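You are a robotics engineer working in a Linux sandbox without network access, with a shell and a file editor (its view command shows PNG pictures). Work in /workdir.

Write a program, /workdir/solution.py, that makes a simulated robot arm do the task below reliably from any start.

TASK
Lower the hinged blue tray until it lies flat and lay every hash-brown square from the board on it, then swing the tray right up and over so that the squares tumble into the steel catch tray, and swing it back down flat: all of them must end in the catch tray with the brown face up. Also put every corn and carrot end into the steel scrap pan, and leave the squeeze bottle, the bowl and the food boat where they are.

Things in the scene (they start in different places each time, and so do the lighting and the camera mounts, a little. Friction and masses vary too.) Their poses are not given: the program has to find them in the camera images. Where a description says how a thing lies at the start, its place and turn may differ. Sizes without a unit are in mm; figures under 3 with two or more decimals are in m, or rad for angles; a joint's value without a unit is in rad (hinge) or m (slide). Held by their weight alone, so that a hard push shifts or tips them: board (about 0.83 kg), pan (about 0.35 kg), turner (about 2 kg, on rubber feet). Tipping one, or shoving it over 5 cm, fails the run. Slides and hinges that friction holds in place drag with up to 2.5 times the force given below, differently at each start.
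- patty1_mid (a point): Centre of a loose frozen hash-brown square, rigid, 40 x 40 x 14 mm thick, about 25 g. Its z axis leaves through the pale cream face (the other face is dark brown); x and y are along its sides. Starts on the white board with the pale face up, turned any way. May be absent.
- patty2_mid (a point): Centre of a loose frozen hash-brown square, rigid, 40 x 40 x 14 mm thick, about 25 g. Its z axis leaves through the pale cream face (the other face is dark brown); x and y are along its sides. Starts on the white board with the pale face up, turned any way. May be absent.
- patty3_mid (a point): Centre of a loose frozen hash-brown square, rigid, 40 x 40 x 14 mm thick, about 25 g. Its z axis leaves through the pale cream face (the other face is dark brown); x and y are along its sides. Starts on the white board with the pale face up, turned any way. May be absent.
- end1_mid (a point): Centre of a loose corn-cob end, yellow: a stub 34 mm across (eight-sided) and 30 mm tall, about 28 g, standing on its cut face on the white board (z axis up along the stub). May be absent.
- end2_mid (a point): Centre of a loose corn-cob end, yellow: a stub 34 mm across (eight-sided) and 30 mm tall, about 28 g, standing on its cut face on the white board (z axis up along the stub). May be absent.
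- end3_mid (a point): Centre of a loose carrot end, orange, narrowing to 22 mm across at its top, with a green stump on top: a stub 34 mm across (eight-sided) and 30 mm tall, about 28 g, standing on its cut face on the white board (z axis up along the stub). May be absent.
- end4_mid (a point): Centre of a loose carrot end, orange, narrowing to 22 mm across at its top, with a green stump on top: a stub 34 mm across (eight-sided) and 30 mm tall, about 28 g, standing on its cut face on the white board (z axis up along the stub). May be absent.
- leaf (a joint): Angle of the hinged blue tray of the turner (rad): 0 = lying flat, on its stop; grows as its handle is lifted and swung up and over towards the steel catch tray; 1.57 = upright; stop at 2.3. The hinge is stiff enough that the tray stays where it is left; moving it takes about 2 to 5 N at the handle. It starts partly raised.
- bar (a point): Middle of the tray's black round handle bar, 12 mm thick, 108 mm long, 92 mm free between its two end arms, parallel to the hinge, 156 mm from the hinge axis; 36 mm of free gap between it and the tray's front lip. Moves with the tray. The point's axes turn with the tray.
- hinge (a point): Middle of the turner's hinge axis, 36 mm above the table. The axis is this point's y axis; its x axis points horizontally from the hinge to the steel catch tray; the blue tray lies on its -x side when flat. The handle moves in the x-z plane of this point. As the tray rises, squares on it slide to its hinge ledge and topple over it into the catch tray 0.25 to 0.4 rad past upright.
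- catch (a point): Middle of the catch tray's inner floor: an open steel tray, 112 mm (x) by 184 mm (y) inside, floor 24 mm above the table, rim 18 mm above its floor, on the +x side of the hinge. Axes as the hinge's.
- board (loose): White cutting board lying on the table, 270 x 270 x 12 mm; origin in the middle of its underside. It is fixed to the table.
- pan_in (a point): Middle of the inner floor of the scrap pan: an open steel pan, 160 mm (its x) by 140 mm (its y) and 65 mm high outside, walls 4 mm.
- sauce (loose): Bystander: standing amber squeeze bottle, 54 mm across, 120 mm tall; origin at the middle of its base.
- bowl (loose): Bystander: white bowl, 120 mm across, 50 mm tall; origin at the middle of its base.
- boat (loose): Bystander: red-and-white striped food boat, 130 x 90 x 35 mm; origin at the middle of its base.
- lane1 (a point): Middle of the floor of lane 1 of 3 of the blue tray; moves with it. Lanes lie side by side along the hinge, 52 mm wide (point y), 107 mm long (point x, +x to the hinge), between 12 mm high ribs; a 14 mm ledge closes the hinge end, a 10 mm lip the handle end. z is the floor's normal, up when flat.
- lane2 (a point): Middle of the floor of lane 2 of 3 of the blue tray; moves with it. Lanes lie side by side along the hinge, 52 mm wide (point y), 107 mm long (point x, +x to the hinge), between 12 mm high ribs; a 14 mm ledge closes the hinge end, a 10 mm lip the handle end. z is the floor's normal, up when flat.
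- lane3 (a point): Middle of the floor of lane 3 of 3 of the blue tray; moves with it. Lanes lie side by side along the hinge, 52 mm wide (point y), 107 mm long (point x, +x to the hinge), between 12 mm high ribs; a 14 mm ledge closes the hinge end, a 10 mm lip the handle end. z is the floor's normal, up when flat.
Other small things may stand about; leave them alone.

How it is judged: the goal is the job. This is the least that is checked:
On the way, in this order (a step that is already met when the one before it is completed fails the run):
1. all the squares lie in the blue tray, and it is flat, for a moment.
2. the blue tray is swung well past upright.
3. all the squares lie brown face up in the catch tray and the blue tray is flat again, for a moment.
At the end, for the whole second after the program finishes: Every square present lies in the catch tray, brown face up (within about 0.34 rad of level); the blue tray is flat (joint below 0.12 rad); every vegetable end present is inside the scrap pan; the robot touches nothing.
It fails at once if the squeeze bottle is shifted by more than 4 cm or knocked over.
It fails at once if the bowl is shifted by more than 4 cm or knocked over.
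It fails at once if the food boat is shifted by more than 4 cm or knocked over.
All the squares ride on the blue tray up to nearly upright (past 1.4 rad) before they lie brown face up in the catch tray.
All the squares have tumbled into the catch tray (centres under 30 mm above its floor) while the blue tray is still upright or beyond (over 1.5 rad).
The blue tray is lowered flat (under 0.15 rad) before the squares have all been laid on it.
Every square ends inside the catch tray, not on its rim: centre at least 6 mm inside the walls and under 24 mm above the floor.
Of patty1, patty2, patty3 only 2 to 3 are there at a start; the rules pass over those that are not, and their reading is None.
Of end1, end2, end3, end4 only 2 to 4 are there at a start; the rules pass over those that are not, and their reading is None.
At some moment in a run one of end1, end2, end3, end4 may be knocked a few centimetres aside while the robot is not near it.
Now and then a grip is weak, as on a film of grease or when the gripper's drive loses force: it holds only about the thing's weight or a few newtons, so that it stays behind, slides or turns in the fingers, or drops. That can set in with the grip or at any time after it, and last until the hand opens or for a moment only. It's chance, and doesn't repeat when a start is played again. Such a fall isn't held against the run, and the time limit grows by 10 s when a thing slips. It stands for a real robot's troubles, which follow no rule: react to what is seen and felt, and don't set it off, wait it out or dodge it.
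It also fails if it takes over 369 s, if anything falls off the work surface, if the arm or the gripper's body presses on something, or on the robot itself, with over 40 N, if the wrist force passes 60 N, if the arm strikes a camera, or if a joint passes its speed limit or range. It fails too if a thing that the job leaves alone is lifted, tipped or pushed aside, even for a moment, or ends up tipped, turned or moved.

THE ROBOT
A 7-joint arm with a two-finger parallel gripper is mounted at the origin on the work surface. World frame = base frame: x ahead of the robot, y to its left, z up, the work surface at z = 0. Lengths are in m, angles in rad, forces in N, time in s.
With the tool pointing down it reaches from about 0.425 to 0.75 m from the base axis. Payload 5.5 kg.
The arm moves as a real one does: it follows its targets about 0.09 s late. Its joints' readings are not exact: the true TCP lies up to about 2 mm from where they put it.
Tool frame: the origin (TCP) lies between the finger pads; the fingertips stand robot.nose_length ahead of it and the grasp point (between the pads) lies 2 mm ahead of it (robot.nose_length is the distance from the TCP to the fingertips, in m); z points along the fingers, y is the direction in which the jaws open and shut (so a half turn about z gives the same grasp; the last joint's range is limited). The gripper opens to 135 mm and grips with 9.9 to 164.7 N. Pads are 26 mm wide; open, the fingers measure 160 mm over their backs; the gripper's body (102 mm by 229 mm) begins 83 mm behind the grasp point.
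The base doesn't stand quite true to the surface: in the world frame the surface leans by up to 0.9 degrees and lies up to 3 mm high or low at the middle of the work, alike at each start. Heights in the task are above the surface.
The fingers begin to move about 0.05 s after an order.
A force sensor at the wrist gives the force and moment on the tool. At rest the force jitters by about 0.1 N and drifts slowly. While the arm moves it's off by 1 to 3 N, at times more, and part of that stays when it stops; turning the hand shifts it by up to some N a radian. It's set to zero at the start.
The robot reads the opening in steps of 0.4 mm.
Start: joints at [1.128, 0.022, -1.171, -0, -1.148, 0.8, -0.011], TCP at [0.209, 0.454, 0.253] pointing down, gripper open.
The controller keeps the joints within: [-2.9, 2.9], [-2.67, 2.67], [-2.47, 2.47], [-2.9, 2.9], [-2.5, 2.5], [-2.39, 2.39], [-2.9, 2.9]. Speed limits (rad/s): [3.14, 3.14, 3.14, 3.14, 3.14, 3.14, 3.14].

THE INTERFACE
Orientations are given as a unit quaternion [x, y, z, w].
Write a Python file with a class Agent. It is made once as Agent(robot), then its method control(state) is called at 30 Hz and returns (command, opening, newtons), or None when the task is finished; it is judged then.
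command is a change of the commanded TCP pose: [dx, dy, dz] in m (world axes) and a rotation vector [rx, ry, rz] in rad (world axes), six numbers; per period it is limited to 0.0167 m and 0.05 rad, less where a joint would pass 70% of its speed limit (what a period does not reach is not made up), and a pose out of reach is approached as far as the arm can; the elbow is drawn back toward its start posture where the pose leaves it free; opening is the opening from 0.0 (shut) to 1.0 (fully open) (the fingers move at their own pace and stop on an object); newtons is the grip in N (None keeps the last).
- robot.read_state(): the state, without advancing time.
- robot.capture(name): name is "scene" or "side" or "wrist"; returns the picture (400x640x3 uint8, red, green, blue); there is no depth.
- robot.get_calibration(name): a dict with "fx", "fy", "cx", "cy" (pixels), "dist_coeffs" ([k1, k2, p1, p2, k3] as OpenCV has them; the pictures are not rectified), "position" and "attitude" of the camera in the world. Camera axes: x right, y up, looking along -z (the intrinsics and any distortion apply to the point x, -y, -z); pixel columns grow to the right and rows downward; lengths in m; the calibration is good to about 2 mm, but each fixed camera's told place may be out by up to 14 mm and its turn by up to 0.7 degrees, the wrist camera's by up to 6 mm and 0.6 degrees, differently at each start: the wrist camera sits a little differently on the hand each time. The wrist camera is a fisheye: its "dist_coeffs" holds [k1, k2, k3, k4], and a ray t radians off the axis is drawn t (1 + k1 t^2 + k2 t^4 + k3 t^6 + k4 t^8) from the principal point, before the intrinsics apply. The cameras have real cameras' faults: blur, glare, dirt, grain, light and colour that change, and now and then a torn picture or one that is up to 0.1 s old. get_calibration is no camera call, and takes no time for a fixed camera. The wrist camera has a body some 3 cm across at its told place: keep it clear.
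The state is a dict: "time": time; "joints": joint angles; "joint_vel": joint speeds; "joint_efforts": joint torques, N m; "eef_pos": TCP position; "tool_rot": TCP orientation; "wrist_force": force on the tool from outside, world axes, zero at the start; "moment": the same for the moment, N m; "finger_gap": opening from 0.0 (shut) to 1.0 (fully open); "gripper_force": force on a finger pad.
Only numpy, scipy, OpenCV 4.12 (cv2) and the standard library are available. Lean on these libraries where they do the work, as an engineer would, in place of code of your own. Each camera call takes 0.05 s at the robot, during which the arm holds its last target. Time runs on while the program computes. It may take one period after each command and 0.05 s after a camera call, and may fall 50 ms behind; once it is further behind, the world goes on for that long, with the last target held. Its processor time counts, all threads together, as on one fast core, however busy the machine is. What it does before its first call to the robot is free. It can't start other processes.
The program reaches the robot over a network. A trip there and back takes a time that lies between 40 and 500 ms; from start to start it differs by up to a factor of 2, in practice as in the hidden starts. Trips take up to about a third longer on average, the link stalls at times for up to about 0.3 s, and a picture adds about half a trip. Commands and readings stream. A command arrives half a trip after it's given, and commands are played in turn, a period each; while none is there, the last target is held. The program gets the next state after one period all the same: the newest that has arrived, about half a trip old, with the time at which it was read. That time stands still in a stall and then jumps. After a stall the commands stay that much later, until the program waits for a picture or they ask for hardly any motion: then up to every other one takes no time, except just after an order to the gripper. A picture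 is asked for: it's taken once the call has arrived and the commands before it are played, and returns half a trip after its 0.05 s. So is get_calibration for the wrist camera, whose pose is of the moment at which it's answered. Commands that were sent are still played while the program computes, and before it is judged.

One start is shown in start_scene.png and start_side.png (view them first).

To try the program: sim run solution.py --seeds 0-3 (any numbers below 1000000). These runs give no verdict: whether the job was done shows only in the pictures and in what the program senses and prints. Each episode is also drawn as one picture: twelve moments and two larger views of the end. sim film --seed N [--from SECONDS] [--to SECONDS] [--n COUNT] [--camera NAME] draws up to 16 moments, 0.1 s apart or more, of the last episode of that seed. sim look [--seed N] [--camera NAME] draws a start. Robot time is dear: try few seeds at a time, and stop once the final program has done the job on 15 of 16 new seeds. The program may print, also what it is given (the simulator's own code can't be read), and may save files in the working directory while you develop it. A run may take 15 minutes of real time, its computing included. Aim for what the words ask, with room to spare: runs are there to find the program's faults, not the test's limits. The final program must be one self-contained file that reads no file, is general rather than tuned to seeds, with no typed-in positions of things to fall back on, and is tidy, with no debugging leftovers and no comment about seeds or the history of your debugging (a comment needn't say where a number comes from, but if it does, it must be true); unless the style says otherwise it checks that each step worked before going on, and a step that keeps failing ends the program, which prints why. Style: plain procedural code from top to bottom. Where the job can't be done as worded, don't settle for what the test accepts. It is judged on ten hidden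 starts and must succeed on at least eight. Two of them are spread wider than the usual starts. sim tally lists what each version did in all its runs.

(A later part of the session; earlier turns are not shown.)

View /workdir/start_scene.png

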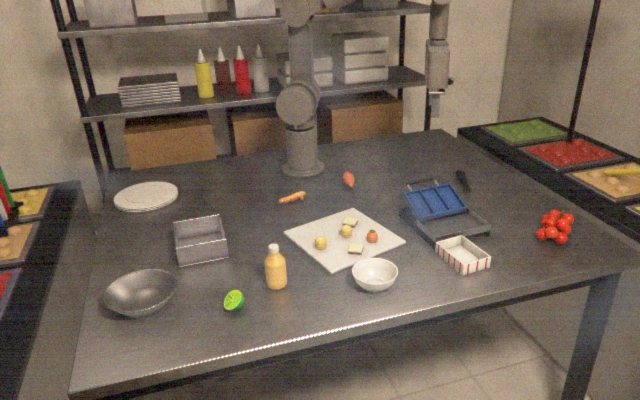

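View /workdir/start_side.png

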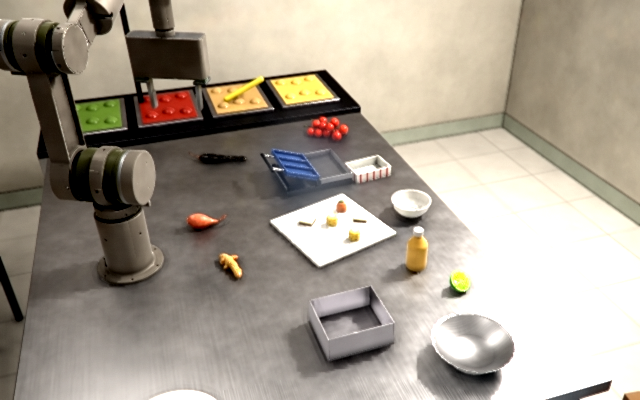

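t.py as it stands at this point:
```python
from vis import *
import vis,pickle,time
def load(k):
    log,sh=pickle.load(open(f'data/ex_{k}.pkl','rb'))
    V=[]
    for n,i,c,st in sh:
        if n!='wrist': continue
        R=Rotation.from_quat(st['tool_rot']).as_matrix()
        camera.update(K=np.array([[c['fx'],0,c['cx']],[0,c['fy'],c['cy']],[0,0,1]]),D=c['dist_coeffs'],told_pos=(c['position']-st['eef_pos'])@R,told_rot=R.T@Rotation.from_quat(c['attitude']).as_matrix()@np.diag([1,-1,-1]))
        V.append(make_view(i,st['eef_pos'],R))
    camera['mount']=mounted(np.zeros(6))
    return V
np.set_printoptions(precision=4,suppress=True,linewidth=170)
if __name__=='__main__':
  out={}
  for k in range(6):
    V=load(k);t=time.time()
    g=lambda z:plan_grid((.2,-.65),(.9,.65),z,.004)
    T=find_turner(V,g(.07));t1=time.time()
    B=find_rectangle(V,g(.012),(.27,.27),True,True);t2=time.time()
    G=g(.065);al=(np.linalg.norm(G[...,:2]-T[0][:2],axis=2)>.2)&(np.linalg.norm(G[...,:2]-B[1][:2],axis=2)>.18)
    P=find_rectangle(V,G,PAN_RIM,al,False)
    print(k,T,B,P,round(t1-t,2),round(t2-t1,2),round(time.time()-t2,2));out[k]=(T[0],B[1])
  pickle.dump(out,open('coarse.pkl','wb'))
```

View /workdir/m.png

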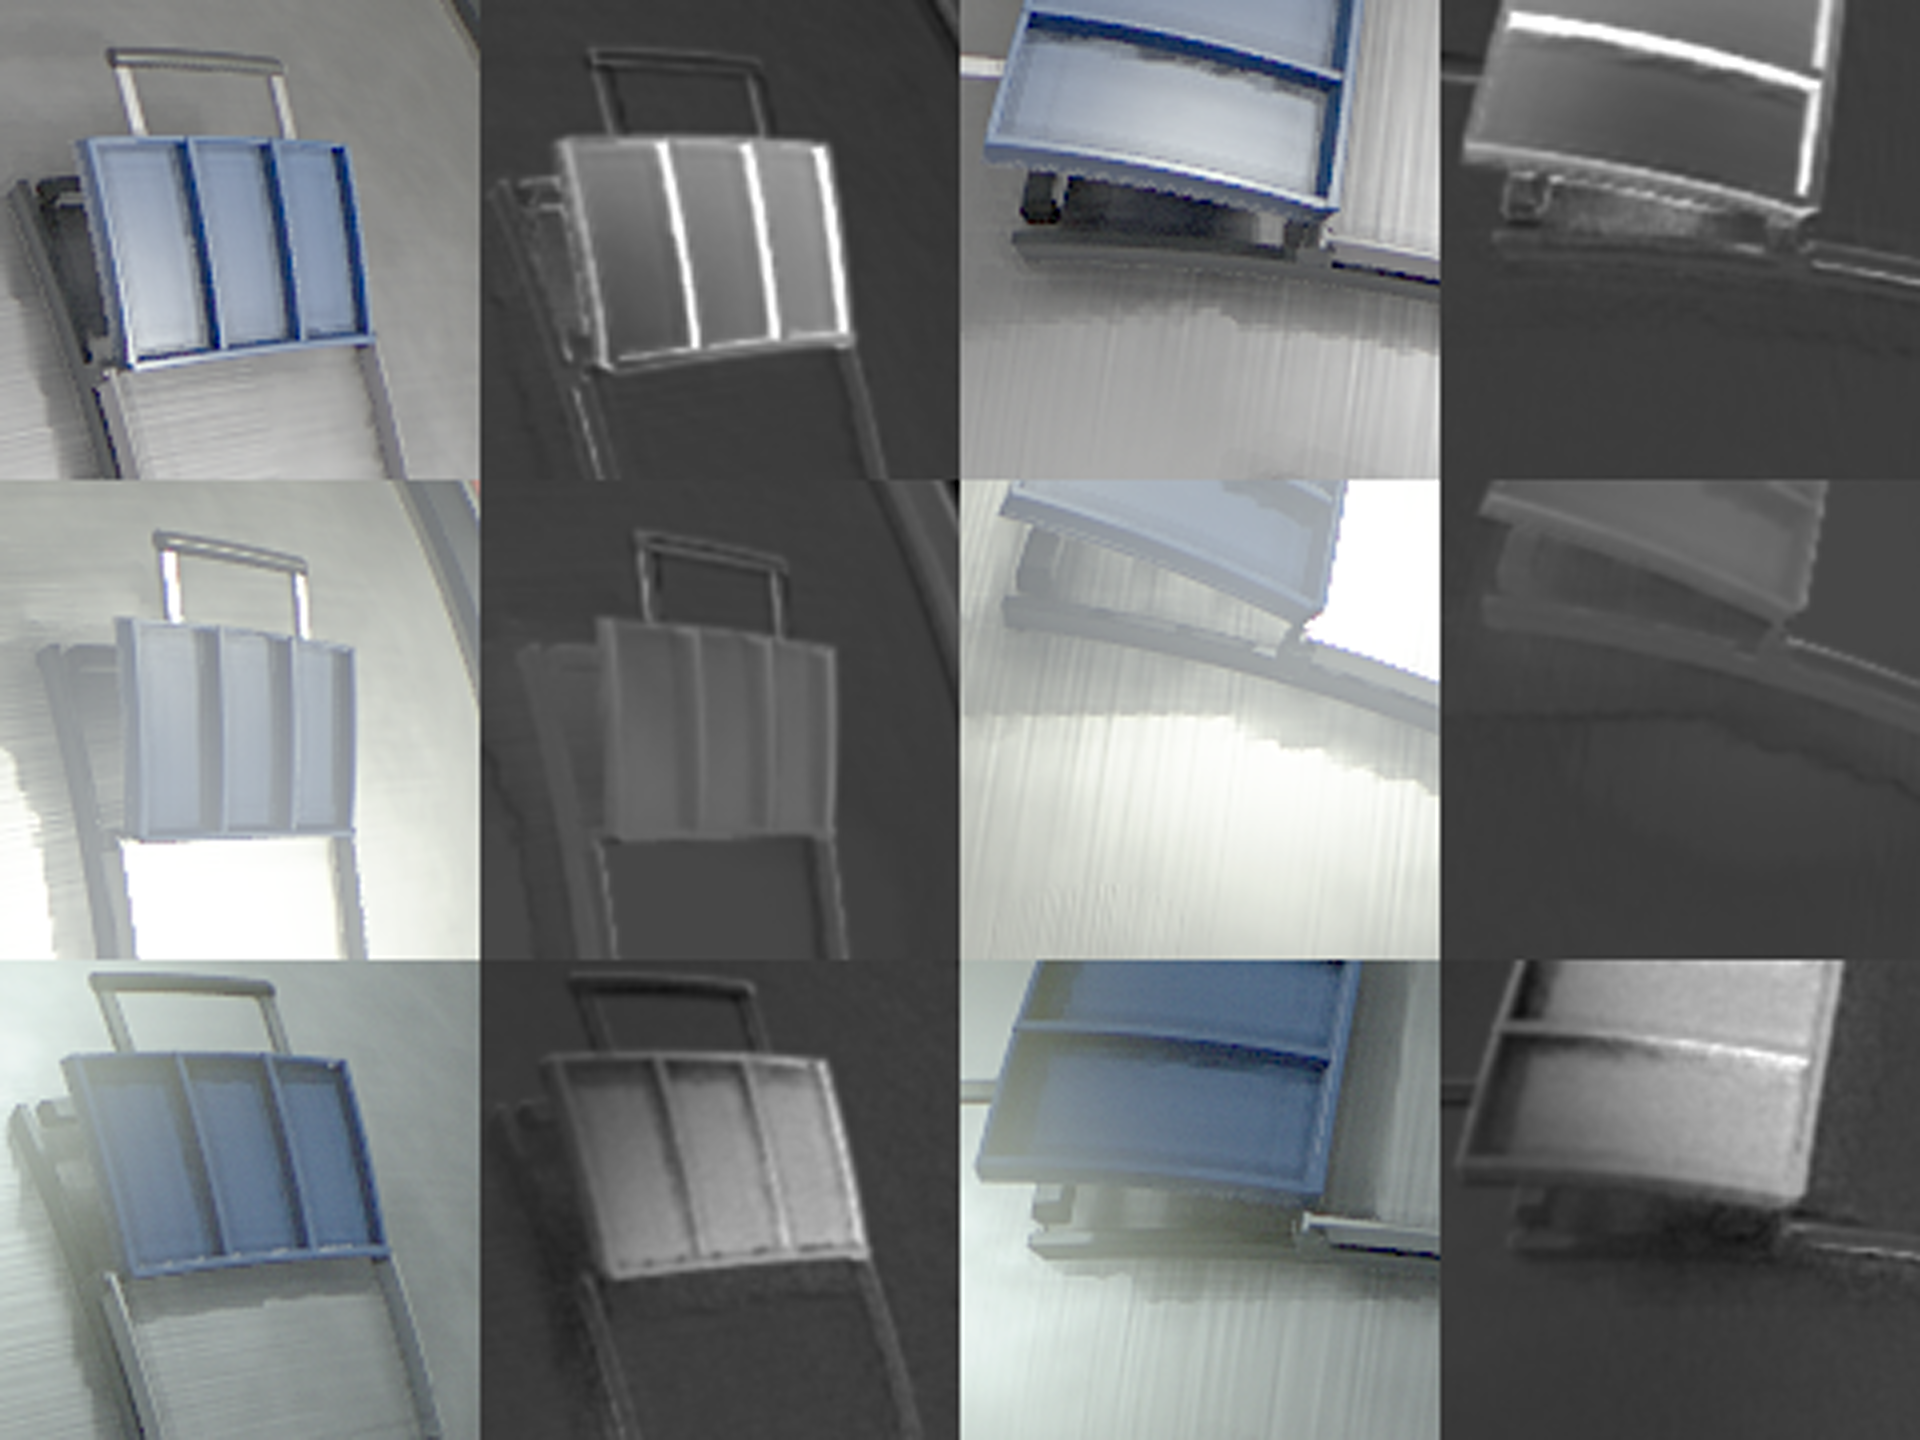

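```bash
cd /workdir; cat > a_head.py <<'E'
"""Turn the hash-brown squares over with the hinged tray and bin the vegetable ends.

Everything is found with the wrist camera. Positions are in the table frame (the world
frame with the base's lean taken out, z = 0 on the surface), in metres and radians.
A turner pose is (hinge x, hinge y, yaw, leaf angle); a board or pan pose is (x, y, yaw).
Routines that move the robot are generators that yield one command per period.
"""
import cv2
import numpy as np
from scipy.optimize import least_squares
from scipy.spatial.transform import Rotation

cv2.setNumThreads(1)

# The things.
BOARD_SIDE, BOARD_TOP = 0.270, 0.012
PAN_RIM, PAN_TOP, PAN_FLOOR = (0.156, 0.136), 0.065, 0.004
SQUARE_SIDE, SQUARE_THICK = 0.040, 0.014
END_WIDTH, END_HEIGHT = 0.034, 0.030
BOTTLE_RADIUS, BOTTLE_TOP = 0.027, 0.120

# The turner, in the axes of its hinge.
HINGE_HEIGHT = 0.036
BAR = np.array([-0.156, 0.0, 0.0])
TRAY_LENGTH, TRAY_WIDTH, TRAY_FLOOR = 0.114, 0.172, 0.002
LIP, RIB, LEDGE = 0.010, 0.012, 0.014
LANES = (-0.056, 0.0, 0.056)
CATCH_X, CATCH_WIDTH, CATCH_FLOOR = (0.004, 0.116), 0.184, 0.024

# The robot, and how its base stands to the surface.
PERIOD = 1 / 30
FULL_OPENING, FINGER_THICK, PAD_WIDTH, NOSE = 0.135, 0.0125, 0.026, 0.014
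BODY_HALF, BODY_RISE = (0.051, 0.115), 0.081
TABLE_ROT = Rotation.from_rotvec([0.004, -0.009, 0.0]).as_matrix()
TABLE_ORIGIN = np.array([0.0, 0.0, -0.005])

# Part of the wrist picture that the open hand covers.
HAND_OUTLINE = [(0, 330), (120, 232), (205, 232), (235, 205), (268, 205), (268, 248), (372, 248),
                (372, 205), (405, 205), (440, 232), (520, 228), (640, 330), (640, 400), (0, 400)]
CLEAR = cv2.circle(np.zeros((400, 640), np.float32), (320, 200), 270, 1.0, -1)
cv2.fillPoly(CLEAR, [np.array(HAND_OUTLINE)], 0.0)

# Stretches the highlights, where the camera squeezes colours together.
TONE = np.arange(256, dtype=np.float32) + 6
TONE[200:] = 206 - 55 * np.log(1 - np.arange(56) / 59)

camera = {}  # intrinsics and mount of the wrist camera
arm = {}     # the robot, its latest state and what it has been told
scene = {}   # what has been found


class GiveUp(Exception):
    """A step cannot be done."""


E
cat > b_vis.py <<'E'
# ---------------------------------------------------------------- geometry

def turn_z(angle):
    c, s = np.cos(angle), np.sin(angle)
    return np.array([[c, -s, 0], [s, c, 0], [0, 0, 1]])


def wrap(angle, period=2 * np.pi):
    return (angle + period / 2) % period - period / 2


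def distance(a, b):
    """Horizontal distance between points (or poses)."""
    return np.linalg.norm(np.asarray(a)[..., :2] - np.asarray(b)[..., :2], axis=-1)


def in_frame(pose, points):
    """Horizontal coordinates of points in the axes of a pose (x, y, yaw)."""
    return (np.asarray(points)[..., :2] - pose[:2]) @ turn_z(pose[2])[:2, :2]


def outside_by(local, half):
    """Distance of points from a centred rectangle; negative inside."""
    over = np.abs(local) - half
    return np.linalg.norm(np.maximum(over, 0), axis=-1) + np.minimum(over.max(-1), 0)


def on_table(pose, points):
    return np.asarray(points) @ turn_z(pose[2]).T + (pose[0], pose[1], 0)


def on_tray(turner, points):
    c, s = np.cos(turner[3]), np.sin(turner[3])
    swung = np.asarray(points) @ np.array([[c, 0, -s], [0, 1, 0], [s, 0, c]])
    return on_table(turner, swung + (0, 0, HINGE_HEIGHT))


def rim(xs, ys, heights):
    """Four top edges of a rectangle, anticlockwise from the +x side, each at its own height."""
    corners = [(xs[1], ys[0]), (xs[1], ys[1]), (xs[0], ys[1]), (xs[0], ys[0])]
    return np.array([[(*corners[i], z), (*corners[(i + 1) % 4], z)] for i, z in enumerate(heights)])


def square_rim(side, height):
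    return rim((-side / 2, side / 2), (-side / 2, side / 2), [height] * 4)


# Outline models. "depth" is given where the side faces have the body's colour in the channel.
BOARD = {"rim": square_rim(BOARD_SIDE, BOARD_TOP), "place": on_table, "channel": "light", "contrast": 0.04}
TRAY = {"rim": rim((-TRAY_LENGTH, 0), (-TRAY_WIDTH / 2, TRAY_WIDTH / 2), TRAY_FLOOR + np.array([LEDGE, RIB, LIP, RIB])),
        "place": on_tray, "channel": "blue", "contrast": 0.03}


def square_model(level, contrast):
    return {"rim": square_rim(SQUARE_SIDE, level + SQUARE_THICK), "depth": SQUARE_THICK,
            "place": on_table, "channel": "yellow", "contrast": contrast}


# ---------------------------------------------------------------- pictures

def tool_pose(state):
    return ((state["eef_pos"] - TABLE_ORIGIN) @ TABLE_ROT,
            TABLE_ROT.T @ Rotation.from_quat(state["tool_rot"]).as_matrix())


def set_camera(told, state):
    tool = Rotation.from_quat(state["tool_rot"]).as_matrix()
    camera["K"] = np.array([[told["fx"], 0, told["cx"]], [0, told["fy"], told["cy"]], [0, 0, 1]])
    camera["D"] = np.array(told["dist_coeffs"], float)
    camera["told"] = ((told["position"] - state["eef_pos"]) @ tool,
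                      tool.T @ Rotation.from_quat(told["attitude"]).as_matrix() @ np.diag([1, -1, -1]))
    camera["mount"] = camera["told"]


def make_view(picture, state):
    """The tool's pose and the picture's brightness and white-balanced colour channels."""
    rgb = cv2.GaussianBlur(cv2.LUT(np.ascontiguousarray(picture), TONE), (0, 0), 0.7)
    middle = rgb[20:230:4, 140:500:4].reshape(-1, 3)
    level = middle.mean(1, keepdims=True)
    unclipped = level[:, 0] <= max(220, np.percentile(level, 25))
    balance = np.median((middle / level)[unclipped], 0)
    red, green, blue = (channel / float(gain) for channel, gain in zip(cv2.split(rgb), balance))
    log_r, log_g, log_b = np.log(red), np.log(green), np.log(blue)
    pos, rot = tool_pose(state)
    return {"pos": pos, "rot": rot, "light": (log_r + log_g + log_b) / 3,
            "yellow": (log_r + log_g) / 2 - log_b, "red": log_r - log_g,
            "blue": (blue - (red + green) / 2) / float(np.median(level))}


def eye(view):
    return view["pos"] + view["rot"] @ camera["mount"][0]


def project(view, points, mount=None):
    pos, rot = mount or camera["mount"]
    local = ((points - view["pos"]) @ view["rot"] - pos) @ rot
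    flat = local[..., :2] / np.maximum(local[..., 2:], 1e-3)
    return cv2.fisheye.distortPoints(flat.reshape(1, -1, 2), camera["K"], camera["D"]).reshape(flat.shape)


def sample(image, pixels):
    grid = np.asarray(pixels, np.float32).reshape(len(pixels), -1, 2)
    return cv2.remap(image, grid, None, cv2.INTER_LINEAR).reshape(pixels.shape[:-1])


def level_grid(centre, half, height, step):
    """Level grid of points round a centre; its sides are multiples of four cells."""
    axes = [c + step * (np.arange(-n, n) + 0.5) for c, n in zip(centre, 2 * np.ceil(np.divide(half, 2 * step)))]
    x, y = np.meshgrid(*axes, indexing="ij")
    return np.stack([x, y, np.full_like(x, height)], -1)


def redraw(views, grid, channel):
    """Each view redrawn on a level grid, with weights that fall with slant and are 0 where hidden."""
    coarse = cv2.resize(grid, None, fx=0.25, fy=0.25)
    for view in views:
        pixels = cv2.resize(project(view, coarse).astype(np.float32), grid.shape[1::-1])
        ray = coarse - eye(view)
        steep = cv2.resize((ray[..., 2] ** 2 / np.sum(ray ** 2, -1)).astype(np.float32), grid.shape[1::-1])
        seen = cv2.erode((sample(CLEAR, pixels) > 0.99).astype(np.uint8), None)
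        yield sample(view[channel], pixels), seen * steep ** 2


def fuse(views, grid, channel):
    images, weights = zip(*redraw(views, grid, channel))
    return np.sum(np.multiply(images, weights), 0) / (np.sum(weights, 0) + 0.005)


# ---------------------------------------------------------------- outline fitting

def outline_points(view, model, pose):
    """Points of the model that lie on its silhouette in this view, and the edges' directions."""
    origin, *axes = model["place"](pose, np.vstack([np.zeros(3), np.eye(3)]))
    viewer = (axes - origin) @ (eye(view) - origin)
    points, directions = [], []
    for start, stop in model["rim"]:
        along = stop - start
        side_shows = (viewer - start) @ (along[1], -along[0], 0) > 0
        if side_shows == (viewer[2] > start[2]):
            if "depth" not in model:
                continue
            start = start - (0, 0, model["depth"])
        parts = np.linspace(0.12, 0.88, 16 if np.linalg.norm(along) > 0.1 else 7)[:, None]
        points.extend(start + parts * along)
        directions.extend([along] * len(parts))
    return np.array(points), np.array(directions)


def find_edges(views, model, pose, reach):
    """For each view, the picture edges within reach (pixels) of the model's silhouette."""
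    edges = []
    offsets = np.arange(-reach - 1, reach + 1.1, 0.5)
    centres = offsets[2:-2]
    for view in views:
        points, directions = outline_points(view, model, pose)
        if not len(points):
            continue
        pixels = project(view, model["place"](pose, points))
        along = project(view, model["place"](pose, points + 0.01 * directions)) - pixels
        along /= np.linalg.norm(along, axis=1, keepdims=True) + 1e-9
        normal = along[:, ::-1] * (1, -1)
        middle = project(view, model["place"](pose, model["rim"].mean((0, 1))[None]))
        normal *= np.sign(np.sum(normal * (pixels - middle), 1, keepdims=True))
        lines = pixels[:, None] + offsets[:, None] * normal[:, None]
        profile = sum(sample(view[model["channel"]], lines + k * along[:, None]) for k in (-1, 0, 1)) / 3
        fall = profile[:, :-4] - profile[:, 4:]
        peak = (fall * np.exp(-0.5 * (centres / reach) ** 2)).argmax(1)
        inner = np.clip(peak, 1, len(centres) - 2)
        before, top, after = (fall[np.arange(len(peak)), inner + k] for k in (-1, 0, 1))
        shift = np.clip(0.25 * (before - after) / np.minimum(before - 2 * top + after, -1e-6), -0.5, 0.5)
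        seen = sample(CLEAR, lines).min(1) > 0.99
        good = seen & (peak == inner) & (top > model["contrast"])
        edges.append({"view": view, "seen": seen.sum(), "points": points[good], "normal": normal[good],
                      "pixels": (pixels + (centres[inner] + shift)[:, None] * normal)[good]})
    return edges


def edge_errors(edges, model, pose, mount=None):
    errors = [np.sum((project(e["view"], model["place"](pose, e["points"]), mount) - e["pixels"]) * e["normal"], 1)
              for e in edges if len(e["points"])]
    return np.concatenate(errors) if errors else np.zeros(0)


def fit_outline(views, model, guess, spread, reaches):
    """Pose that lays the model's outline on picture edges, and the share of the outline that does."""
    guess = pose = np.array(guess, float)
    for reach in reaches:
        edges = find_edges(views, model, pose, reach)
        if sum(len(e["points"]) for e in edges) < 10:
            return guess, 0.0
        pose = least_squares(lambda p: np.r_[edge_errors(edges, model, p), (p - guess) / spread],
                             pose, loss="soft_l1", f_scale=reach / 6, x_scale=spread, max_nfev=6).x
    return pose, np.sum(np.abs(edge_errors(edges, model, pose)) < 1.2) / sum(e["seen"] for e in edges)


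def calibrate(views, bodies):
    """Refine the camera's mount together with the poses of (model, pose) bodies; returns the poses."""
    def unpack(x):
        mount = camera["told"][0] + x[:3], camera["told"][1] @ cv2.Rodrigues(x[3:6])[0]
        return mount, x[6:6 + len(bodies)], np.split(x[6 + len(bodies):], cuts)

    def errors(x):
        mount, halos, poses = unpack(x)
        misfits = [edge_errors(e, model, pose, mount) + halo
                   for e, (model, _), pose, halo in zip(edges, bodies, poses, halos)]
        return np.concatenate(misfits + [(x - guess) / spread])

    cuts = np.cumsum([len(pose) for _, pose in bodies])[:-1]
    guess = np.concatenate([np.zeros(6 + len(bodies))] + [pose for _, pose in bodies])
    spread = np.concatenate([[0.005] * 3, [0.01] * 3, [1.0] * len(bodies)]
                            + [(0.02, 0.02, 0.2, 0.2)[:len(pose)] for _, pose in bodies])
    x = guess
    for reach in (7, 4, 2.5):
        edges = [find_edges(views, model, pose, reach) for (model, _), pose in zip(bodies, unpack(x)[2])]
        x = least_squares(errors, x, loss="soft_l1", f_scale=reach / 8, x_scale=spread, max_nfev=8).x
        camera["mount"] = unpack(x)[0]
    return unpack(x)[2]


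# ---------------------------------------------------------------- finding the fixtures

def workspace(height):
    return level_grid((0.55, 0.0), (0.36, 0.66), height, 0.004)


def find_rectangle(views, grid, size, allowed, bright_inside):
    """Pose and score of the level rectangle whose four sides best lie on brightness edges."""
    step = grid[1, 0, 0] - grid[0, 0, 0]
    rows, cols = grid.shape[:2]
    sums, total = np.zeros((4, rows, cols), np.float32), 0.05
    for image, weight in redraw(views, grid, "light"):
        gx, gy = cv2.Sobel(image, -1, 0, 1), cv2.Sobel(image, -1, 1, 0)
        norm = np.sqrt(gx * gx + gy * gy + 0.4 ** 2)
        gx, gy = gx / norm, gy / norm
        sums += weight * np.array([gx, gy, gx * gx - gy * gy, 2 * gx * gy])
        total = total + weight
    maps = [cv2.GaussianBlur(m, (0, 0), 1.0) for m in sums / total]
    best_pose, best_score = None, -np.inf
    for yaw in np.arange(0, np.pi / 2 if size[0] == size[1] else np.pi, np.radians(3)):
        sides = []
        for side in range(4):
            angle = yaw + side * np.pi / 2
            c, s = float(np.cos(angle)), float(np.sin(angle))
            edge = -(c * maps[0] + s * maps[1]) if bright_inside else (c * c - s * s) * maps[2] + 2 * c * s * maps[3]
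            out, along = size[side % 2] / 2, np.linspace(-0.45, 0.45, 14) * size[1 - side % 2]
            shifts = np.rint(np.c_[c * out - s * along, s * out + c * along] / step).astype(int)
            pad = np.abs(shifts).max()
            edge = np.pad(edge, pad)
            sides.append(sum(edge[i:i + rows, j:j + cols] for i, j in shifts + pad) / len(shifts))
        score = np.where(allowed, np.mean(sides, 0) + np.min(sides, 0), -np.inf)
        index = np.unravel_index(score.argmax(), score.shape)
        if score[index] > best_score:
            best_pose, best_score = np.array([*grid[index][:2], yaw]), score[index]
    return best_pose, best_score


def tray_contrast(views, turner, shifts):
    """How much bluer it is just inside the tray's rim than just outside, for each shift of the pose."""
    ring = np.array([(x, y, 0) for x in (-1, 1) for y in np.linspace(-0.8, 0.8, 5)]
                    + [(x, y, 0) for y in (-1, 1) for x in (-0.6, 0, 0.6)])
    half, middle = np.array([TRAY_LENGTH, TRAY_WIDTH, 0]) / 2, (-TRAY_LENGTH / 2, 0, RIB / 2)
    probes = on_tray(turner, np.vstack([ring * (half + margin) + middle for margin in (-0.007, 0.012)]))
    score = 0
    for view in views:
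        pixels = project(view, probes + shifts)
        inside, outside = np.split(np.clip(-sample(view["yellow"], pixels), 0, 0.25), 2, 1)
        score = score + np.sum((inside - outside) * np.minimum(*np.split(sample(CLEAR, pixels), 2, 1)), 1)
    return score


def find_turner(views):
    """Pose of the turner from the largest blue patch, and the share of its rim that fits."""
    grid = workspace(0.07)
    blue = cv2.GaussianBlur(np.clip(-fuse(views, grid, "yellow"), 0, 0.4), (0, 0), 2)
    _, labels, stats, _ = cv2.connectedComponentsWithStats((blue >= 0.5 * blue.max()).astype(np.uint8))
    cells = grid[labels == 1 + stats[1:, cv2.CC_STAT_AREA].argmax()][:, :2]
    centre = cells.mean(0)
    short_axis = np.linalg.eigh(np.cov(cells.T))[1][:, 0]
    near = sorted(views, key=lambda view: distance(eye(view), centre))[:5]
    shifts = level_grid((0, 0), (0.04, 0.04), 0.0, 0.007).reshape(-1, 1, 3)
    guesses = []
    for axis in (short_axis, -short_axis):
        for leaf in np.arange(0.15, 1.3, 0.15):
            pose = np.array([*(centre + axis * TRAY_LENGTH / 2 * np.cos(leaf)), np.arctan2(axis[1], axis[0]), leaf])
            scores = tray_contrast(near, pose, shifts)
            pose[:2] += shifts[scores.argmax(), 0, :2]
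            guesses.append((scores.max(), pose))
    guesses.sort(key=lambda guess: -guess[0])
    fits = [fit_outline(near, TRAY, pose, (0.02, 0.02, 0.2, 0.3), (10, 6, 3)) for _, pose in guesses[:6]]
    return max(fits, key=lambda fit: fit[1] - (fit[0][3] < 0.05))


def find_bottle(views):
    """The place that is most amber in all views at all heights of the bottle's body."""
    amber = np.inf
    for height in (0.005, 0.04, 0.075):
        amber = np.minimum(amber, fuse(views, workspace(height), "yellow"))
    amber = cv2.GaussianBlur(np.clip(amber, 0, 0.8).astype(np.float32), (0, 0), 3)
    amber[fuse(views, workspace(0.04), "red") > 0.6 * fuse(views, workspace(0.04), "yellow")] = 0
    return workspace(0.0)[np.unravel_index(amber.argmax(), amber.shape)]


E
cat > t.py <<'E'
import pickle,time,glob,os
exec(''.join(open(f).read() for f in ('a_head.py','b_vis.py','c_things.py') if os.path.exists(f)))
def load(k):
    log,sh=pickle.load(open(f'data/ex_{k}.pkl','rb'))
    V=[]
    for n,i,c,st in sh:
        if n!='wrist': continue
        set_camera(c,st); V.append(dict(make_view(i,st),picture=i))
    return V
np.set_printoptions(precision=4,suppress=True,linewidth=170)
if __name__=='__main__':
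  out={}
  for k in range(6):
    V=load(k);t=time.time();S=V[:6] if k else V
    B,sb=find_rectangle(S,workspace(.012),(.27,.27),True,True)
    B,=calibrate(S,[(BOARD,B)]);t1=time.time()
    T,st=find_turner(S);t2=time.time()
    B,T2=calibrate(V,[(BOARD,B),(TRAY,T)]);t3=time.time()
    G=workspace(.065);al=(distance(G,T)>.2)&(distance(G,B)>.18)
    P=find_rectangle(V,G,PAN_RIM,al,False)
    print(k,B,sb,T,st,T2,'\n  ',P,find_bottle(V),np.diff([t,t1,t2,t3,time.time()]));out[k]=(T2,B,camera['mount'])
  pickle.dump(out,open('coarse.pkl','wb'))
E
python3 t.py
cat > ba.py <<'E'
from t import *
C=pickle.load(open('coarse.pkl','rb'))
for k in range(6):
    V=load(k);T,B,camera['mount']=C[k]
    for v in V: v['dark']=-v['light']
    x0=np.r_[np.zeros(6),T,B,np.zeros(3),0,0,0,0,0,0];x=x0.copy()
    sp=np.r_[[.005]*3,[.01]*3,.02,.02,.2,.2,.02,.02,.2,.02,.02,1e-5,1,1,1,.004,.004,.004]
    def S(x,P):
        c=np.array([.55,0,0]);return Rotation.from_rotvec([x[13],x[14],0]).apply(P-c)+c+(0,0,x[15])
    tm=dict(TRAY,place=lambda x,P:S(x,on_tray(x[6:10],P+(0,0,x[19]))))
    bm=dict(BOARD,place=lambda x,P:S(x,on_table(x[10:13],P)))
    from functools import partial
    def barres(x,m,obs):
        out=[]
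        for v,y,px,n in obs:
            out.append(np.sum((project(v,S(x,on_tray(x[6:10],np.c_[y*0-.156+x[20],y,y*0+x[21]])),m)-px)*n,1))
        return np.concatenate(out)
    for it,reach in enumerate((3,3,2.5)):
        E1=find_edges(V,tm,x,reach);E2=find_edges(V,bm,x,reach)
        obs=[]
        for v in V:
            y=np.linspace(-.04,.04,9);P=S(x,on_tray(x[6:10],np.c_[y*0-.156+x[20],y,y*0+x[21]]));px=project(v,P)
            a=np.gradient(px,axis=0);n=a[:,::-1]*(1,-1)/np.linalg.norm(a,axis=1,keepdims=True)
            o=np.arange(-12,12.1,.25);L=px[:,None]+o[:,None]*n[:,None]
            if sample(CLEAR,L).min()<.99: continue
            pr=sample(v['light'],L).mean(0);g=np.gradient(pr);w=.006*213/np.linalg.norm(P[4]-eye(v))
            l=np.argmin(g*(abs(o+w)<2.5));r=np.argmax(g*(abs(o-w)<2.5))
            if min(-g[l],g[r])>.03: obs.append((v,y,px+n*(o[l]+o[r])/2,n))
        def f(x):
            m=camera['told'][0] + x[:3], camera["told"][1] @ cv2.Rodrigues(x[3:6])[0];f.m=m
            return np.r_[edge_errors(E1,tm,x,m)+x[16],edge_errors(E2,bm,x,m)+x[17],barres(x,m,obs) if obs else [],(x-x0)/sp]
        r=least_squares(f,x,loss='soft_l1',f_scale=reach/8,x_scale=sp);x=r.x;f(x);camera['mount']=f.m
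    print(k,'he',x[:6]*1e3,'T',x[6:10],'\n  surf',x[13:15]*1e3,'bias',x[16:18],'floor,bar',x[19:]*1e3,len(obs),np.median(abs(r.fun)))
E
python3 ba.py
```

```text
0 [0.5352 0.0243 0.0997] 0.8271691 [ 0.5439  0.3286 -0.1155  0.4972] 0.9714285714285714 [ 0.5437  0.3282 -0.1222  0.5435] 
   (array([ 0.616 , -0.226 ,  1.6755]), np.float32(0.73590505)) [ 0.784 -0.31   0.   ] [0.1501 0.147  0.1087 0.2052]
1 [ 0.6016 -0.0164  1.3616] 0.5688949 [0.5039 0.3205 0.0047 0.3411] 1.0 [0.5039 0.3204 0.0029 0.3358] 
   (array([ 0.408 , -0.378 ,  3.0369]), np.float32(0.8860513)) [ 0.748 -0.258  0.   ] [0.1069 0.1477 0.1161 0.2179]
2 [ 0.5588 -0.1782  1.4726] 0.91394305 [ 0.5389  0.2859 -0.0066  0.3383] 1.0 [ 0.5387  0.2859 -0.007   0.3447] 
   (array([ 0.544 , -0.414 ,  3.0369]), np.float32(0.8202467)) [ 0.748 -0.254  0.   ] [0.1353 0.156  0.1113 0.2354]
3 [ 0.5666 -0.0822  0.2773] 0.48814964 [ 0.5532  0.3711 -0.0897  0.3754] 1.0 [ 0.5532  0.3711 -0.0873  0.3568] 
   (array([ 0.392 , -0.41  ,  2.9845]), np.float32(0.8321303)) [ 0.716 -0.306  0.   ] [0.1315 0.1949 0.1646 0.273 ]
4 [ 0.5263 -0.0356  1.3166] 0.68682855 [0.4588 0.3091 0.0087 0.3018] 1.0 [0.4588 0.3088 0.006  0.297 ] 
   (array([ 0.46  , -0.414 ,  1.4661]), np.float32(0.7385845)) [ 0.76  -0.314  0.   ] [0.1365 0.189  0.1097 0.2148]
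5 [0.7008 0.3364 0.0137] 0.4290213 [ 0.5423  0.3904 -0.0641  0.1827] 0.48936170212765956 [ 0.5365  0.3847 -0.0676  0.3451] 
   (array([ 0.536 , -0.402 ,  3.0369]), np.float32(0.88442814)) [ 0.748 -0.31   0.   ] [0.1232 0.1642 0.1227 0.2204]
0 he [ 2.9966 -6.092   2.0897  2.3843  9.7076 -1.8556] T [ 0.5441  0.3283 -0.122   0.5469] 
  surf [-2.8727 -4.5577] bias [ 0.2424 -0.5061] floor,bar [-0.337   2.4082 -1.9034] 3 0.12657141952625062
1 he [ 0.932  -2.375   2.5641 -0.6863  5.353  -3.5783] T [0.5044 0.3204 0.0026 0.3397] 
  surf [ 0.5051 -1.1866] bias [ 0.2938 -0.4599] floor,bar [-1.0921 -0.5597 -0.5467] 6 0.11722820651107735
2 he [-1.1133 -1.8216 -4.1635  1.7755  2.4332 -0.2219] T [ 0.5395  0.2861 -0.0065  0.3512] 
  surf [ 1.3635 -3.7759] bias [ 0.2666 -0.438 ] floor,bar [-2.0908  0.272   0.0309] 5 0.11605079371266436
3 he [  5.199   -2.487   -1.2271  -1.9887  -1.4358 -11.1841] T [ 0.5527  0.3707 -0.0884  0.3571] 
  surf [-0.2308  2.4761] bias [ 0.0676 -0.3699] floor,bar [1.4943 0.0512 2.2326] 5 0.12148400360881088
4 he [ 3.3359  2.3765  2.2424 -0.4134  2.9365 -3.4826] T [0.4594 0.3089 0.0059 0.3016] 
  surf [ 1.997  -3.0222] bias [ 0.3997 -0.6161] floor,bar [-2.5017  0.011  -1.0747] 3 0.09758909903110569
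5 he [ -3.8094  -2.8025   2.3946  -0.9401   0.965  -12.1182] T [ 0.5402  0.3848 -0.0671  0.4052] 
  surf [  0.7644 -62.7234] bias [ 0.2276 -0.2801] floor,bar [-4.7824 -0.1822 -0.4657] 5 0.11290235757894004
```

```bash
cd /workdir; python3 - <<'E'
s=open('b_vis.py').read()
s=s.replace('''            edge = -(c * maps[0] + s * maps[1]) if bright_inside else (c * c - s * s) * maps[2] + 2 * c * s * maps[3]
''','''            edge = (c * c - s * s) * maps[2] + 2 * c * s * maps[3]
            if bright_inside:
                edge -= c * maps[0] + s * maps[1]
''')
s=s.replace('''def find_turner(views):
    """Pose of the turner from the largest blue patch, and the share of its rim that fits."""
''','''def find_blue(views):
    """Middle and short axis of the largest blue patch."""
''').replace('''    centre = cells.mean(0)
    short_axis = np.linalg.eigh(np.cov(cells.T))[1][:, 0]
''','''    return cells.mean(0), np.linalg.eigh(np.cov(cells.T))[1][:, 0]


def find_turner(views):
    """Pose of the turner, and the share of the tray's rim that fits."""
    centre, short_axis = find_blue(views)
''')
open('b_vis.py','w').write(s)
s=open('t.py').read()
s=s.replace("(.27,.27),True,True","(.27,.27),distance(workspace(0),find_blue(S)[0])>.22,True")
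open('t.py','w').write(s)
s=open('a_head.py').read()
s=s.replace("0.172, 0.002","0.172, 0.001").replace("[0.004, -0.009, 0.0]","[0.0047, -0.0105, 0.0]").replace("-0.005])","-0.0058])")
open('a_head.py','w').write(s)
E
cat > c_things.py <<'E'
# ---------------------------------------------------------------- finding squares and ends

def support_under(point):
    """Name and height of what a thing at this place rests on."""
    x, y = in_frame(scene["turner"], point)
    if -TRAY_LENGTH < x < 0 and abs(y) < TRAY_WIDTH / 2:
        return "tray", HINGE_HEIGHT + TRAY_FLOOR - x * np.sin(scene["turner"][3])
    if 0 <= x < CATCH_X[1] and abs(y) < CATCH_WIDTH / 2:
        return "catch", CATCH_FLOOR
    if outside_by(in_frame(scene["pan"], point), np.divide(PAN_RIM, 2)) < 0:
        return "pan", PAN_FLOOR
    if outside_by(in_frame(scene["board"], point), BOARD_SIDE / 2) < 0:
        return "board", BOARD_TOP
    return "table", 0.0


def warmth_map(views, grid):
    """Yellowness above the surroundings, for patches up to about 6 cm across, on a 2 mm grid."""
    warmth = cv2.GaussianBlur(np.maximum(fuse(views, grid, "yellow"), -0.12), (0, 0), 1.0)
    return cv2.morphologyEx(warmth, cv2.MORPH_TOPHAT, np.ones((35, 35), np.uint8))


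def describe(views, point):
    """The square or end that lies at about this place, or None."""
    support, level = support_under(point)
    grid = level_grid(point, (0.064, 0.064), level + SQUARE_THICK, 0.002)
    warmth = warmth_map(views, grid)
    radius = distance(grid, point)
    strength = np.percentile(warmth[radius < 0.016], 65)
    floor = np.percentile(warmth[(radius > 0.03) & (radius < 0.04)], 60)
    patch = warmth > floor + 0.4 * (strength - floor)
    if strength - floor < 0.02 or not patch[radius < 0.024].any():
        return None
    for _ in range(4):
        point = grid[patch & (radius < 0.026)].mean(0)
        radius = distance(grid, point)
    redness = fuse(views, grid, "red")
    redness = np.median(redness[radius < 0.016])
    spill = patch[(radius > 0.030) & (radius < 0.036)].mean()
    thing = {"support": support, "level": level, "spill": spill, "strength": strength - floor, "redness": redness}

    offsets = (grid - point)[patch & (radius < 0.03)]
    yaw = np.angle(np.sum((offsets[:, 0] + 1j * offsets[:, 1]) ** 4)) / 4
    model = square_model(level, 0.15 * (strength - floor))
    pose, share = fit_outline(views, model, (*point[:2], yaw), (0.01, 0.01, 0.5), (5, 3))
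    thing["share"] = share
    local = np.abs(in_frame(pose, grid))
    corners = patch[(local.min(-1) > 0.0135) & (local.max(-1) < 0.0185)].mean()
    thing["corners"] = corners
    thing["area"] = np.sqrt(np.sum(patch & (radius < 0.03))) * 0.002
    if share > 0.6 and corners > 0.7:
        return dict(thing, kind="square", pose=pose, brown_up=redness > 0.2)
    if strength - floor > 0.22 and spill < 0.3 and patch[(radius > 0.008) & (radius < 0.014)].mean() > 0.7:
        return dict(thing, kind="end", pose=np.array([*point[:2], 0.0]))
    return dict(thing, kind=None, pose=np.array([*point[:2], 0.0]))


def find_things(views, centre, half):
    """The squares and ends within half (metres, each way) of a centre."""
    grid = level_grid(centre, (half + 0.04,) * 2, support_under(centre)[1] + SQUARE_THICK, 0.002)
    disc = cv2.getStructuringElement(cv2.MORPH_ELLIPSE, (17, 17)).astype(np.float32)
    warmth = warmth_map(views, grid)
    response = cv2.filter2D(np.sqrt(np.maximum(warmth, 0)), -1, disc / disc.sum())
    response[np.abs(grid[..., :2] - centre[:2]).max(-1) > half] = 0
    things = []
    for _ in range(16):
        index = np.unravel_index(response.argmax(), response.shape)
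        if response[index] < 0.17:
            break
        thing = describe(views, grid[index])
        response[distance(grid, grid[index]) < 0.032] = 0
        if thing and all(distance(thing["pose"], other["pose"]) > 0.024 for other in things):
            things.append(thing)
    return things


E
python3 t.py; cat > th.py <<'E'
from t import *
C=pickle.load(open('coarse.pkl','rb'))
for k in range(6):
    V=load(k);T,B,camera['mount']=C[k];scene.update(turner=T,board=B,pan=np.array([9,9,0]))
    near=sorted(V,key=lambda v:distance(eye(v),B))
    for S in (near[:3],[near[0]]):
        t=time.time();th=find_things(S,B,.17);print(k,len(S),round(time.time()-t,2))
        for t in th: print('   ',t['kind'],t['support'],t['pose'],*['%s %.3f'%(n,t[n]) for n in('strength','redness','share','corners','spill','area')])
E
python3 th.py
```

```text
0 [0.5351 0.0243 0.1   ] 2.003127 [ 0.5445  0.3286 -0.1153  0.5061] 0.9577464788732394 [ 0.5442  0.3282 -0.1226  0.5465] 
   (array([ 0.616 , -0.226 ,  1.6755]), np.float32(0.7340927)) [ 0.784 -0.31   0.   ] [0.2261 0.2436 0.1595 0.2549]
1 [ 0.6015 -0.0164  1.3618] 1.8293914 [0.5043 0.3207 0.0055 0.3536] 1.0 [0.5042 0.3205 0.003  0.339 ] 
   (array([ 0.408 , -0.378 ,  3.0369]), np.float32(0.8867389)) [ 0.748 -0.258  0.   ] [0.1379 0.1876 0.1763 0.2683]
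2 [ 0.5588 -0.1782  1.4729] 2.1736445 [ 0.5392  0.286  -0.0065  0.3452] 1.0 [ 0.5391  0.286  -0.007   0.3483] 
   (array([ 0.544 , -0.414 ,  3.0369]), np.float32(0.8123119)) [ 0.748 -0.254  0.   ] [0.1314 0.1676 0.1169 0.2458]
3 [ 0.5665 -0.0822  0.2774] 1.5335197 [ 0.5537  0.3711 -0.0896  0.3832] 1.0 [ 0.5536  0.3712 -0.0872  0.3605] 
   (array([ 0.392 , -0.41  ,  2.9845]), np.float32(0.8282916)) [ 0.716 -0.306  0.   ] [0.162  0.1874 0.1744 0.2328]
4 [ 0.5262 -0.0356  1.3168] 1.7602264 [0.459  0.3092 0.0089 0.3133] 1.0 [0.4591 0.3089 0.0059 0.3002] 
   (array([ 0.46  , -0.414 ,  1.4661]), np.float32(0.73483)) [ 0.76  -0.314  0.   ] [0.1777 0.2586 0.1936 0.3041]
5 [ 0.525  -0.0115  0.1373] 1.5052701 [ 0.5369  0.3839 -0.0691  0.3175] 1.0 [ 0.5368  0.3846 -0.0682  0.3512] 
   (array([ 0.54  , -0.402 ,  3.0369]), np.float32(0.9078829)) [ 0.744 -0.306  0.   ] [0.1867 0.2214 0.1772 0.2857]
0 3 0.11
    end board [0.6217 0.1    0.    ] strength 0.499 redness 0.107 share 0.333 corners 0.280 spill 0.000 area 0.034
    end board [0.6097 0.0349 0.    ] strength 0.474 redness 0.102 share 0.238 corners 0.179 spill 0.000 area 0.033
    end board [ 0.5302 -0.0749  0.    ] strength 0.382 redness 0.263 share 0.095 corners 0.240 spill 0.000 area 0.029
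    end board [0.433  0.1093 0.    ] strength 0.324 redness 0.303 share 0.400 corners 0.091 spill 0.000 area 0.031
    None board [0.4699 0.006  0.    ] strength 0.168 redness 0.013 share 0.190 corners 0.192 spill 0.000 area 0.041
    None board [ 0.6018 -0.0714  0.    ] strength 0.169 redness 0.011 share 0.238 corners 0.125 spill 0.000 area 0.041
    None board [0.5437 0.0079 0.    ] strength 0.157 redness 0.013 share 0.190 corners 0.115 spill 0.000 area 0.041
0 1 0.08
    end board [0.6219 0.1003 0.    ] strength 0.501 redness 0.106 share 0.455 corners 0.040 spill 0.000 area 0.034
    end board [0.61   0.0345 0.    ] strength 0.492 redness 0.102 share 0.286 corners 0.080 spill 0.000 area 0.033
    end board [ 0.5305 -0.0744  0.    ] strength 0.458 redness 0.346 share 0.000 corners 0.000 spill 0.000 area 0.029
    end board [0.433  0.1095 0.    ] strength 0.321 redness 0.302 share 0.143 corners 0.269 spill 0.000 area 0.031
    None board [0.4703 0.0058 0.    ] strength 0.189 redness 0.009 share 0.286 corners 0.154 spill 0.000 area 0.041
    None board [0.5436 0.0078 0.    ] strength 0.167 redness 0.006 share 0.250 corners 0.111 spill 0.000 area 0.040
    None board [ 0.6022 -0.071   0.    ] strength 0.156 redness 0.012 share 0.321 corners 0.292 spill 0.000 area 0.041
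1 3 0.1
    end board [ 0.6458 -0.0772  0.    ] strength 0.480 redness 0.055 share 0.325 corners 0.038 spill 0.000 area 0.033
    end board [0.6162 0.0532 0.    ] strength 0.441 redness 0.048 share 0.260 corners 0.000 spill 0.000 area 0.033
    None board [ 0.4848 -0.08    0.    ] strength 0.136 redness -0.022 share 0.274 corners 0.292 spill 0.000 area 0.042
    None board [0.5191 0.0982 0.    ] strength 0.138 redness -0.022 share 0.302 corners 0.320 spill 0.039 area 0.042
    None board [ 0.5571 -0.0266  0.    ] strength 0.139 redness -0.022 share 0.214 corners 0.269 spill 0.000 area 0.041
1 1 0.08
    end board [ 0.6457 -0.0772  0.    ] strength 0.501 redness 0.063 share 0.321 corners 0.000 spill 0.000 area 0.032
    end board [0.6159 0.0534 0.    ] strength 0.472 redness 0.061 share 0.357 corners 0.000 spill 0.000 area 0.031
    None board [0.5197 0.0974 0.    ] strength 0.149 redness -0.022 share 0.360 corners 0.520 spill 0.000 area 0.042
    None board [ 0.4854 -0.0794  0.    ] strength 0.138 redness -0.022 share 0.250 corners 0.440 spill 0.000 area 0.043
    None board [ 0.5576 -0.0264  0.    ] strength 0.140 redness -0.022 share 0.286 corners 0.364 spill 0.000 area 0.041
2 3 0.11
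    end table [ 0.7419 -0.2483  0.    ] strength 0.483 redness 0.151 share 0.411 corners 1.000 spill 0.231 area 0.047
    end board [ 0.6109 -0.2659  0.    ] strength 0.560 redness 0.322 share 0.179 corners 0.083 spill 0.000 area 0.031
    end board [ 0.6272 -0.1824  0.    ] strength 0.554 redness 0.342 share 0.086 corners 0.042 spill 0.000 area 0.030
    end board [ 0.4622 -0.2284  0.    ] strength 0.488 redness 0.054 share 0.351 corners 0.200 spill 0.000 area 0.034
    None board [ 0.4741 -0.1512  0.    ] strength 0.171 redness -0.020 share 0.333 corners 0.208 spill 0.000 area 0.042
    None board [ 0.5291 -0.0776  0.    ] strength 0.165 redness -0.017 share 0.250 corners 0.125 spill 0.000 area 0.041
    None table [ 0.7186 -0.2301  0.    ] strength 0.044 redness 0.052 share 0.270 corners 0.958 spill 0.410 area 0.048
2 1 0.05
    end board [ 0.6111 -0.267   0.    ] strength 0.570 redness 0.356 share 0.179 corners 0.000 spill 0.000 area 0.030
    end board [ 0.4627 -0.2274  0.    ] strength 0.496 redness 0.068 share 0.286 corners 0.045 spill 0.000 area 0.032
    None board [ 0.4735 -0.1516  0.    ] strength 0.170 redness -0.017 share 0.321 corners 0.182 spill 0.000 area 0.041
    None board [ 0.6217 -0.1883  0.    ] strength 0.354 redness 0.095 share 0.000 corners 0.000 spill 0.000 area 0.023
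    None board [ 0.5285 -0.0788  0.    ] strength 0.166 redness -0.014 share 0.357 corners 0.333 spill 0.000 area 0.042
    None board [ 0.6659 -0.0783  0.    ] strength 0.053 redness -0.017 share 0.000 corners 0.593 spill 0.156 area 0.045
    None board [ 0.6838 -0.2357  0.    ] strength 0.066 redness 0.015 share 0.000 corners 0.000 spill 0.016 area 0.029
3 3 0.16
    end board [ 0.6076 -0.1603  0.    ] strength 0.369 redness 0.074 share 0.345 corners 0.038 spill 0.000 area 0.034
    end board [ 0.6521 -0.1079  0.    ] strength 0.363 redness 0.073 share 0.250 corners 0.045 spill 0.000 area 0.033
    end board [ 0.4733 -0.12    0.    ] strength 0.303 redness 0.288 share 0.190 corners 0.000 spill 0.000 area 0.030
    end board [ 0.5432 -0.0902  0.    ] strength 0.250 redness 0.215 share 0.250 corners 0.077 spill 0.000 area 0.029
    None board [ 0.4623 -0.0132  0.    ] strength 0.150 redness 0.004 share 0.280 corners 0.077 spill 0.000 area 0.039
    None board [ 0.5082 -0.194   0.    ] strength 0.141 redness 0.007 share 0.310 corners 0.320 spill 0.000 area 0.041
    None board [0.5887 0.0013 0.    ] strength 0.139 redness 0.003 share 0.214 corners 0.040 spill 0.000 area 0.039
    None table [ 0.6909 -0.2594  0.    ] strength 0.108 redness 0.062 share 0.406 corners 0.724 spill 0.239 area 0.046
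    None board [ 0.7103 -0.1597  0.    ] strength 0.034 redness 0.007 share 0.417 corners 0.760 spill 0.090 area 0.031
3 1 0.11
    end board [ 0.607  -0.1604  0.    ] strength 0.314 redness 0.080 share 0.179 corners 0.000 spill 0.000 area 0.033
    end board [ 0.6523 -0.1078  0.    ] strength 0.319 redness 0.078 share 0.071 corners 0.000 spill 0.000 area 0.032
    end board [ 0.4744 -0.1192  0.    ] strength 0.268 redness 0.316 share 0.000 corners 0.000 spill 0.000 area 0.029
    None board [ 0.5428 -0.0907  0.    ] strength 0.200 redness 0.218 share 0.000 corners 0.000 spill 0.000 area 0.029
    None board [ 0.4621 -0.0139  0.    ] strength 0.132 redness 0.006 share 0.308 corners 0.080 spill 0.000 area 0.040
    None board [ 0.5082 -0.1948  0.    ] strength 0.138 redness 0.007 share 0.250 corners 0.120 spill 0.000 area 0.039
    None table [ 0.6875 -0.2604  0.    ] strength 0.121 redness 0.064 share 0.429 corners 0.611 spill 0.232 area 0.045
    None board [0.5891 0.0009 0.    ] strength 0.124 redness 0.001 share 0.286 corners 0.042 spill 0.000 area 0.039
    None board [ 0.4362 -0.0089  0.    ] strength 0.037 redness 0.005 share 0.357 corners 0.708 spill 0.403 area 0.049
    None board [ 0.4366 -0.0502  0.    ] strength 0.043 redness 0.005 share 0.464 corners 0.760 spill 0.347 area 0.039
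4 3 0.18
    end board [0.5874 0.0488 0.    ] strength 0.462 redness 0.290 share 0.273 corners 0.240 spill 0.000 area 0.030
    end board [ 0.6064 -0.0327  0.    ] strength 0.468 redness 0.100 share 0.262 corners 0.000 spill 0.000 area 0.033
    end board [ 0.4705 -0.0907  0.    ] strength 0.424 redness 0.275 share 0.155 corners 0.077 spill 0.000 area 0.029
    end board [ 0.4287 -0.025   0.    ] strength 0.369 redness 0.084 share 0.226 corners 0.120 spill 0.000 area 0.034
    None board [ 0.6007 -0.1246  0.    ] strength 0.137 redness 0.029 share 0.267 corners 0.208 spill 0.000 area 0.042
    None board [ 0.5323 -0.0639  0.    ] strength 0.132 redness 0.028 share 0.238 corners 0.148 spill 0.000 area 0.041
    None board [0.4726 0.0813 0.    ] strength 0.115 redness 0.028 share 0.393 corners 0.680 spill 0.000 area 0.045
    None board [ 0.6028 -0.1838  0.    ] strength 0.054 redness -0.003 share 0.312 corners 0.000 spill 0.029 area 0.025
4 1 0.14
    end board [0.5867 0.0485 0.    ] strength 0.539 redness 0.391 share 0.321 corners 0.259 spill 0.000 area 0.030
    end board [ 0.6063 -0.0322  0.    ] strength 0.516 redness 0.112 share 0.250 corners 0.074 spill 0.000 area 0.032
    end board [ 0.4699 -0.0909  0.    ] strength 0.468 redness 0.311 share 0.000 corners 0.000 spill 0.000 area 0.028
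    end board [ 0.4295 -0.0249  0.    ] strength 0.428 redness 0.093 share 0.357 corners 0.120 spill 0.000 area 0.032
    None board [ 0.6006 -0.1246  0.    ] strength 0.139 redness 0.027 share 0.250 corners 0.360 spill 0.000 area 0.043
    None board [ 0.5321 -0.0635  0.    ] strength 0.135 redness 0.026 share 0.250 corners 0.100 spill 0.000 area 0.041
    None board [0.4716 0.0815 0.    ] strength 0.117 redness 0.025 share 0.500 corners 0.577 spill 0.013 area 0.046
    None board [ 0.5964 -0.1884  0.    ] strength 0.048 redness -0.002 share 0.000 corners 0.000 spill 0.013 area 0.035
    None board [0.6691 0.0452 0.    ] strength 0.053 redness -0.003 share 0.571 corners 0.739 spill 0.141 area 0.029
5 3 0.12
    end board [ 0.6182 -0.0954  0.    ] strength 0.550 redness 0.280 share 0.165 corners 0.125 spill 0.000 area 0.029
    end board [0.6033 0.1031 0.    ] strength 0.484 redness 0.053 share 0.379 corners 0.040 spill 0.000 area 0.034
    end board [0.5975 0.0178 0.    ] strength 0.487 redness 0.241 share 0.214 corners 0.200 spill 0.000 area 0.029
    end board [0.4158 0.0743 0.    ] strength 0.455 redness 0.046 share 0.286 corners 0.125 spill 0.000 area 0.034
    None board [ 0.4458 -0.106   0.    ] strength 0.170 redness -0.025 share 0.250 corners 0.208 spill 0.000 area 0.041
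    None board [0.4928 0.0873 0.    ] strength 0.156 redness -0.025 share 0.268 corners 0.222 spill 0.000 area 0.040
5 1 0.08
    end board [ 0.6183 -0.0944  0.    ] strength 0.618 redness 0.358 share 0.000 corners 0.000 spill 0.000 area 0.029
    end board [0.5979 0.0181 0.    ] strength 0.535 redness 0.299 share 0.000 corners 0.000 spill 0.000 area 0.028
    end board [0.4157 0.0738 0.    ] strength 0.498 redness 0.057 share 0.321 corners 0.087 spill 0.000 area 0.034
    end board [0.6031 0.1026 0.    ] strength 0.491 redness 0.057 share 0.357 corners 0.000 spill 0.000 area 0.033
    None board [ 0.4456 -0.1051  0.    ] strength 0.169 redness -0.023 share 0.321 corners 0.440 spill 0.000 area 0.042
    None board [0.493  0.0874 0.    ] strength 0.163 redness -0.024 share 0.250 corners 0.333 spill 0.000 area 0.041
```

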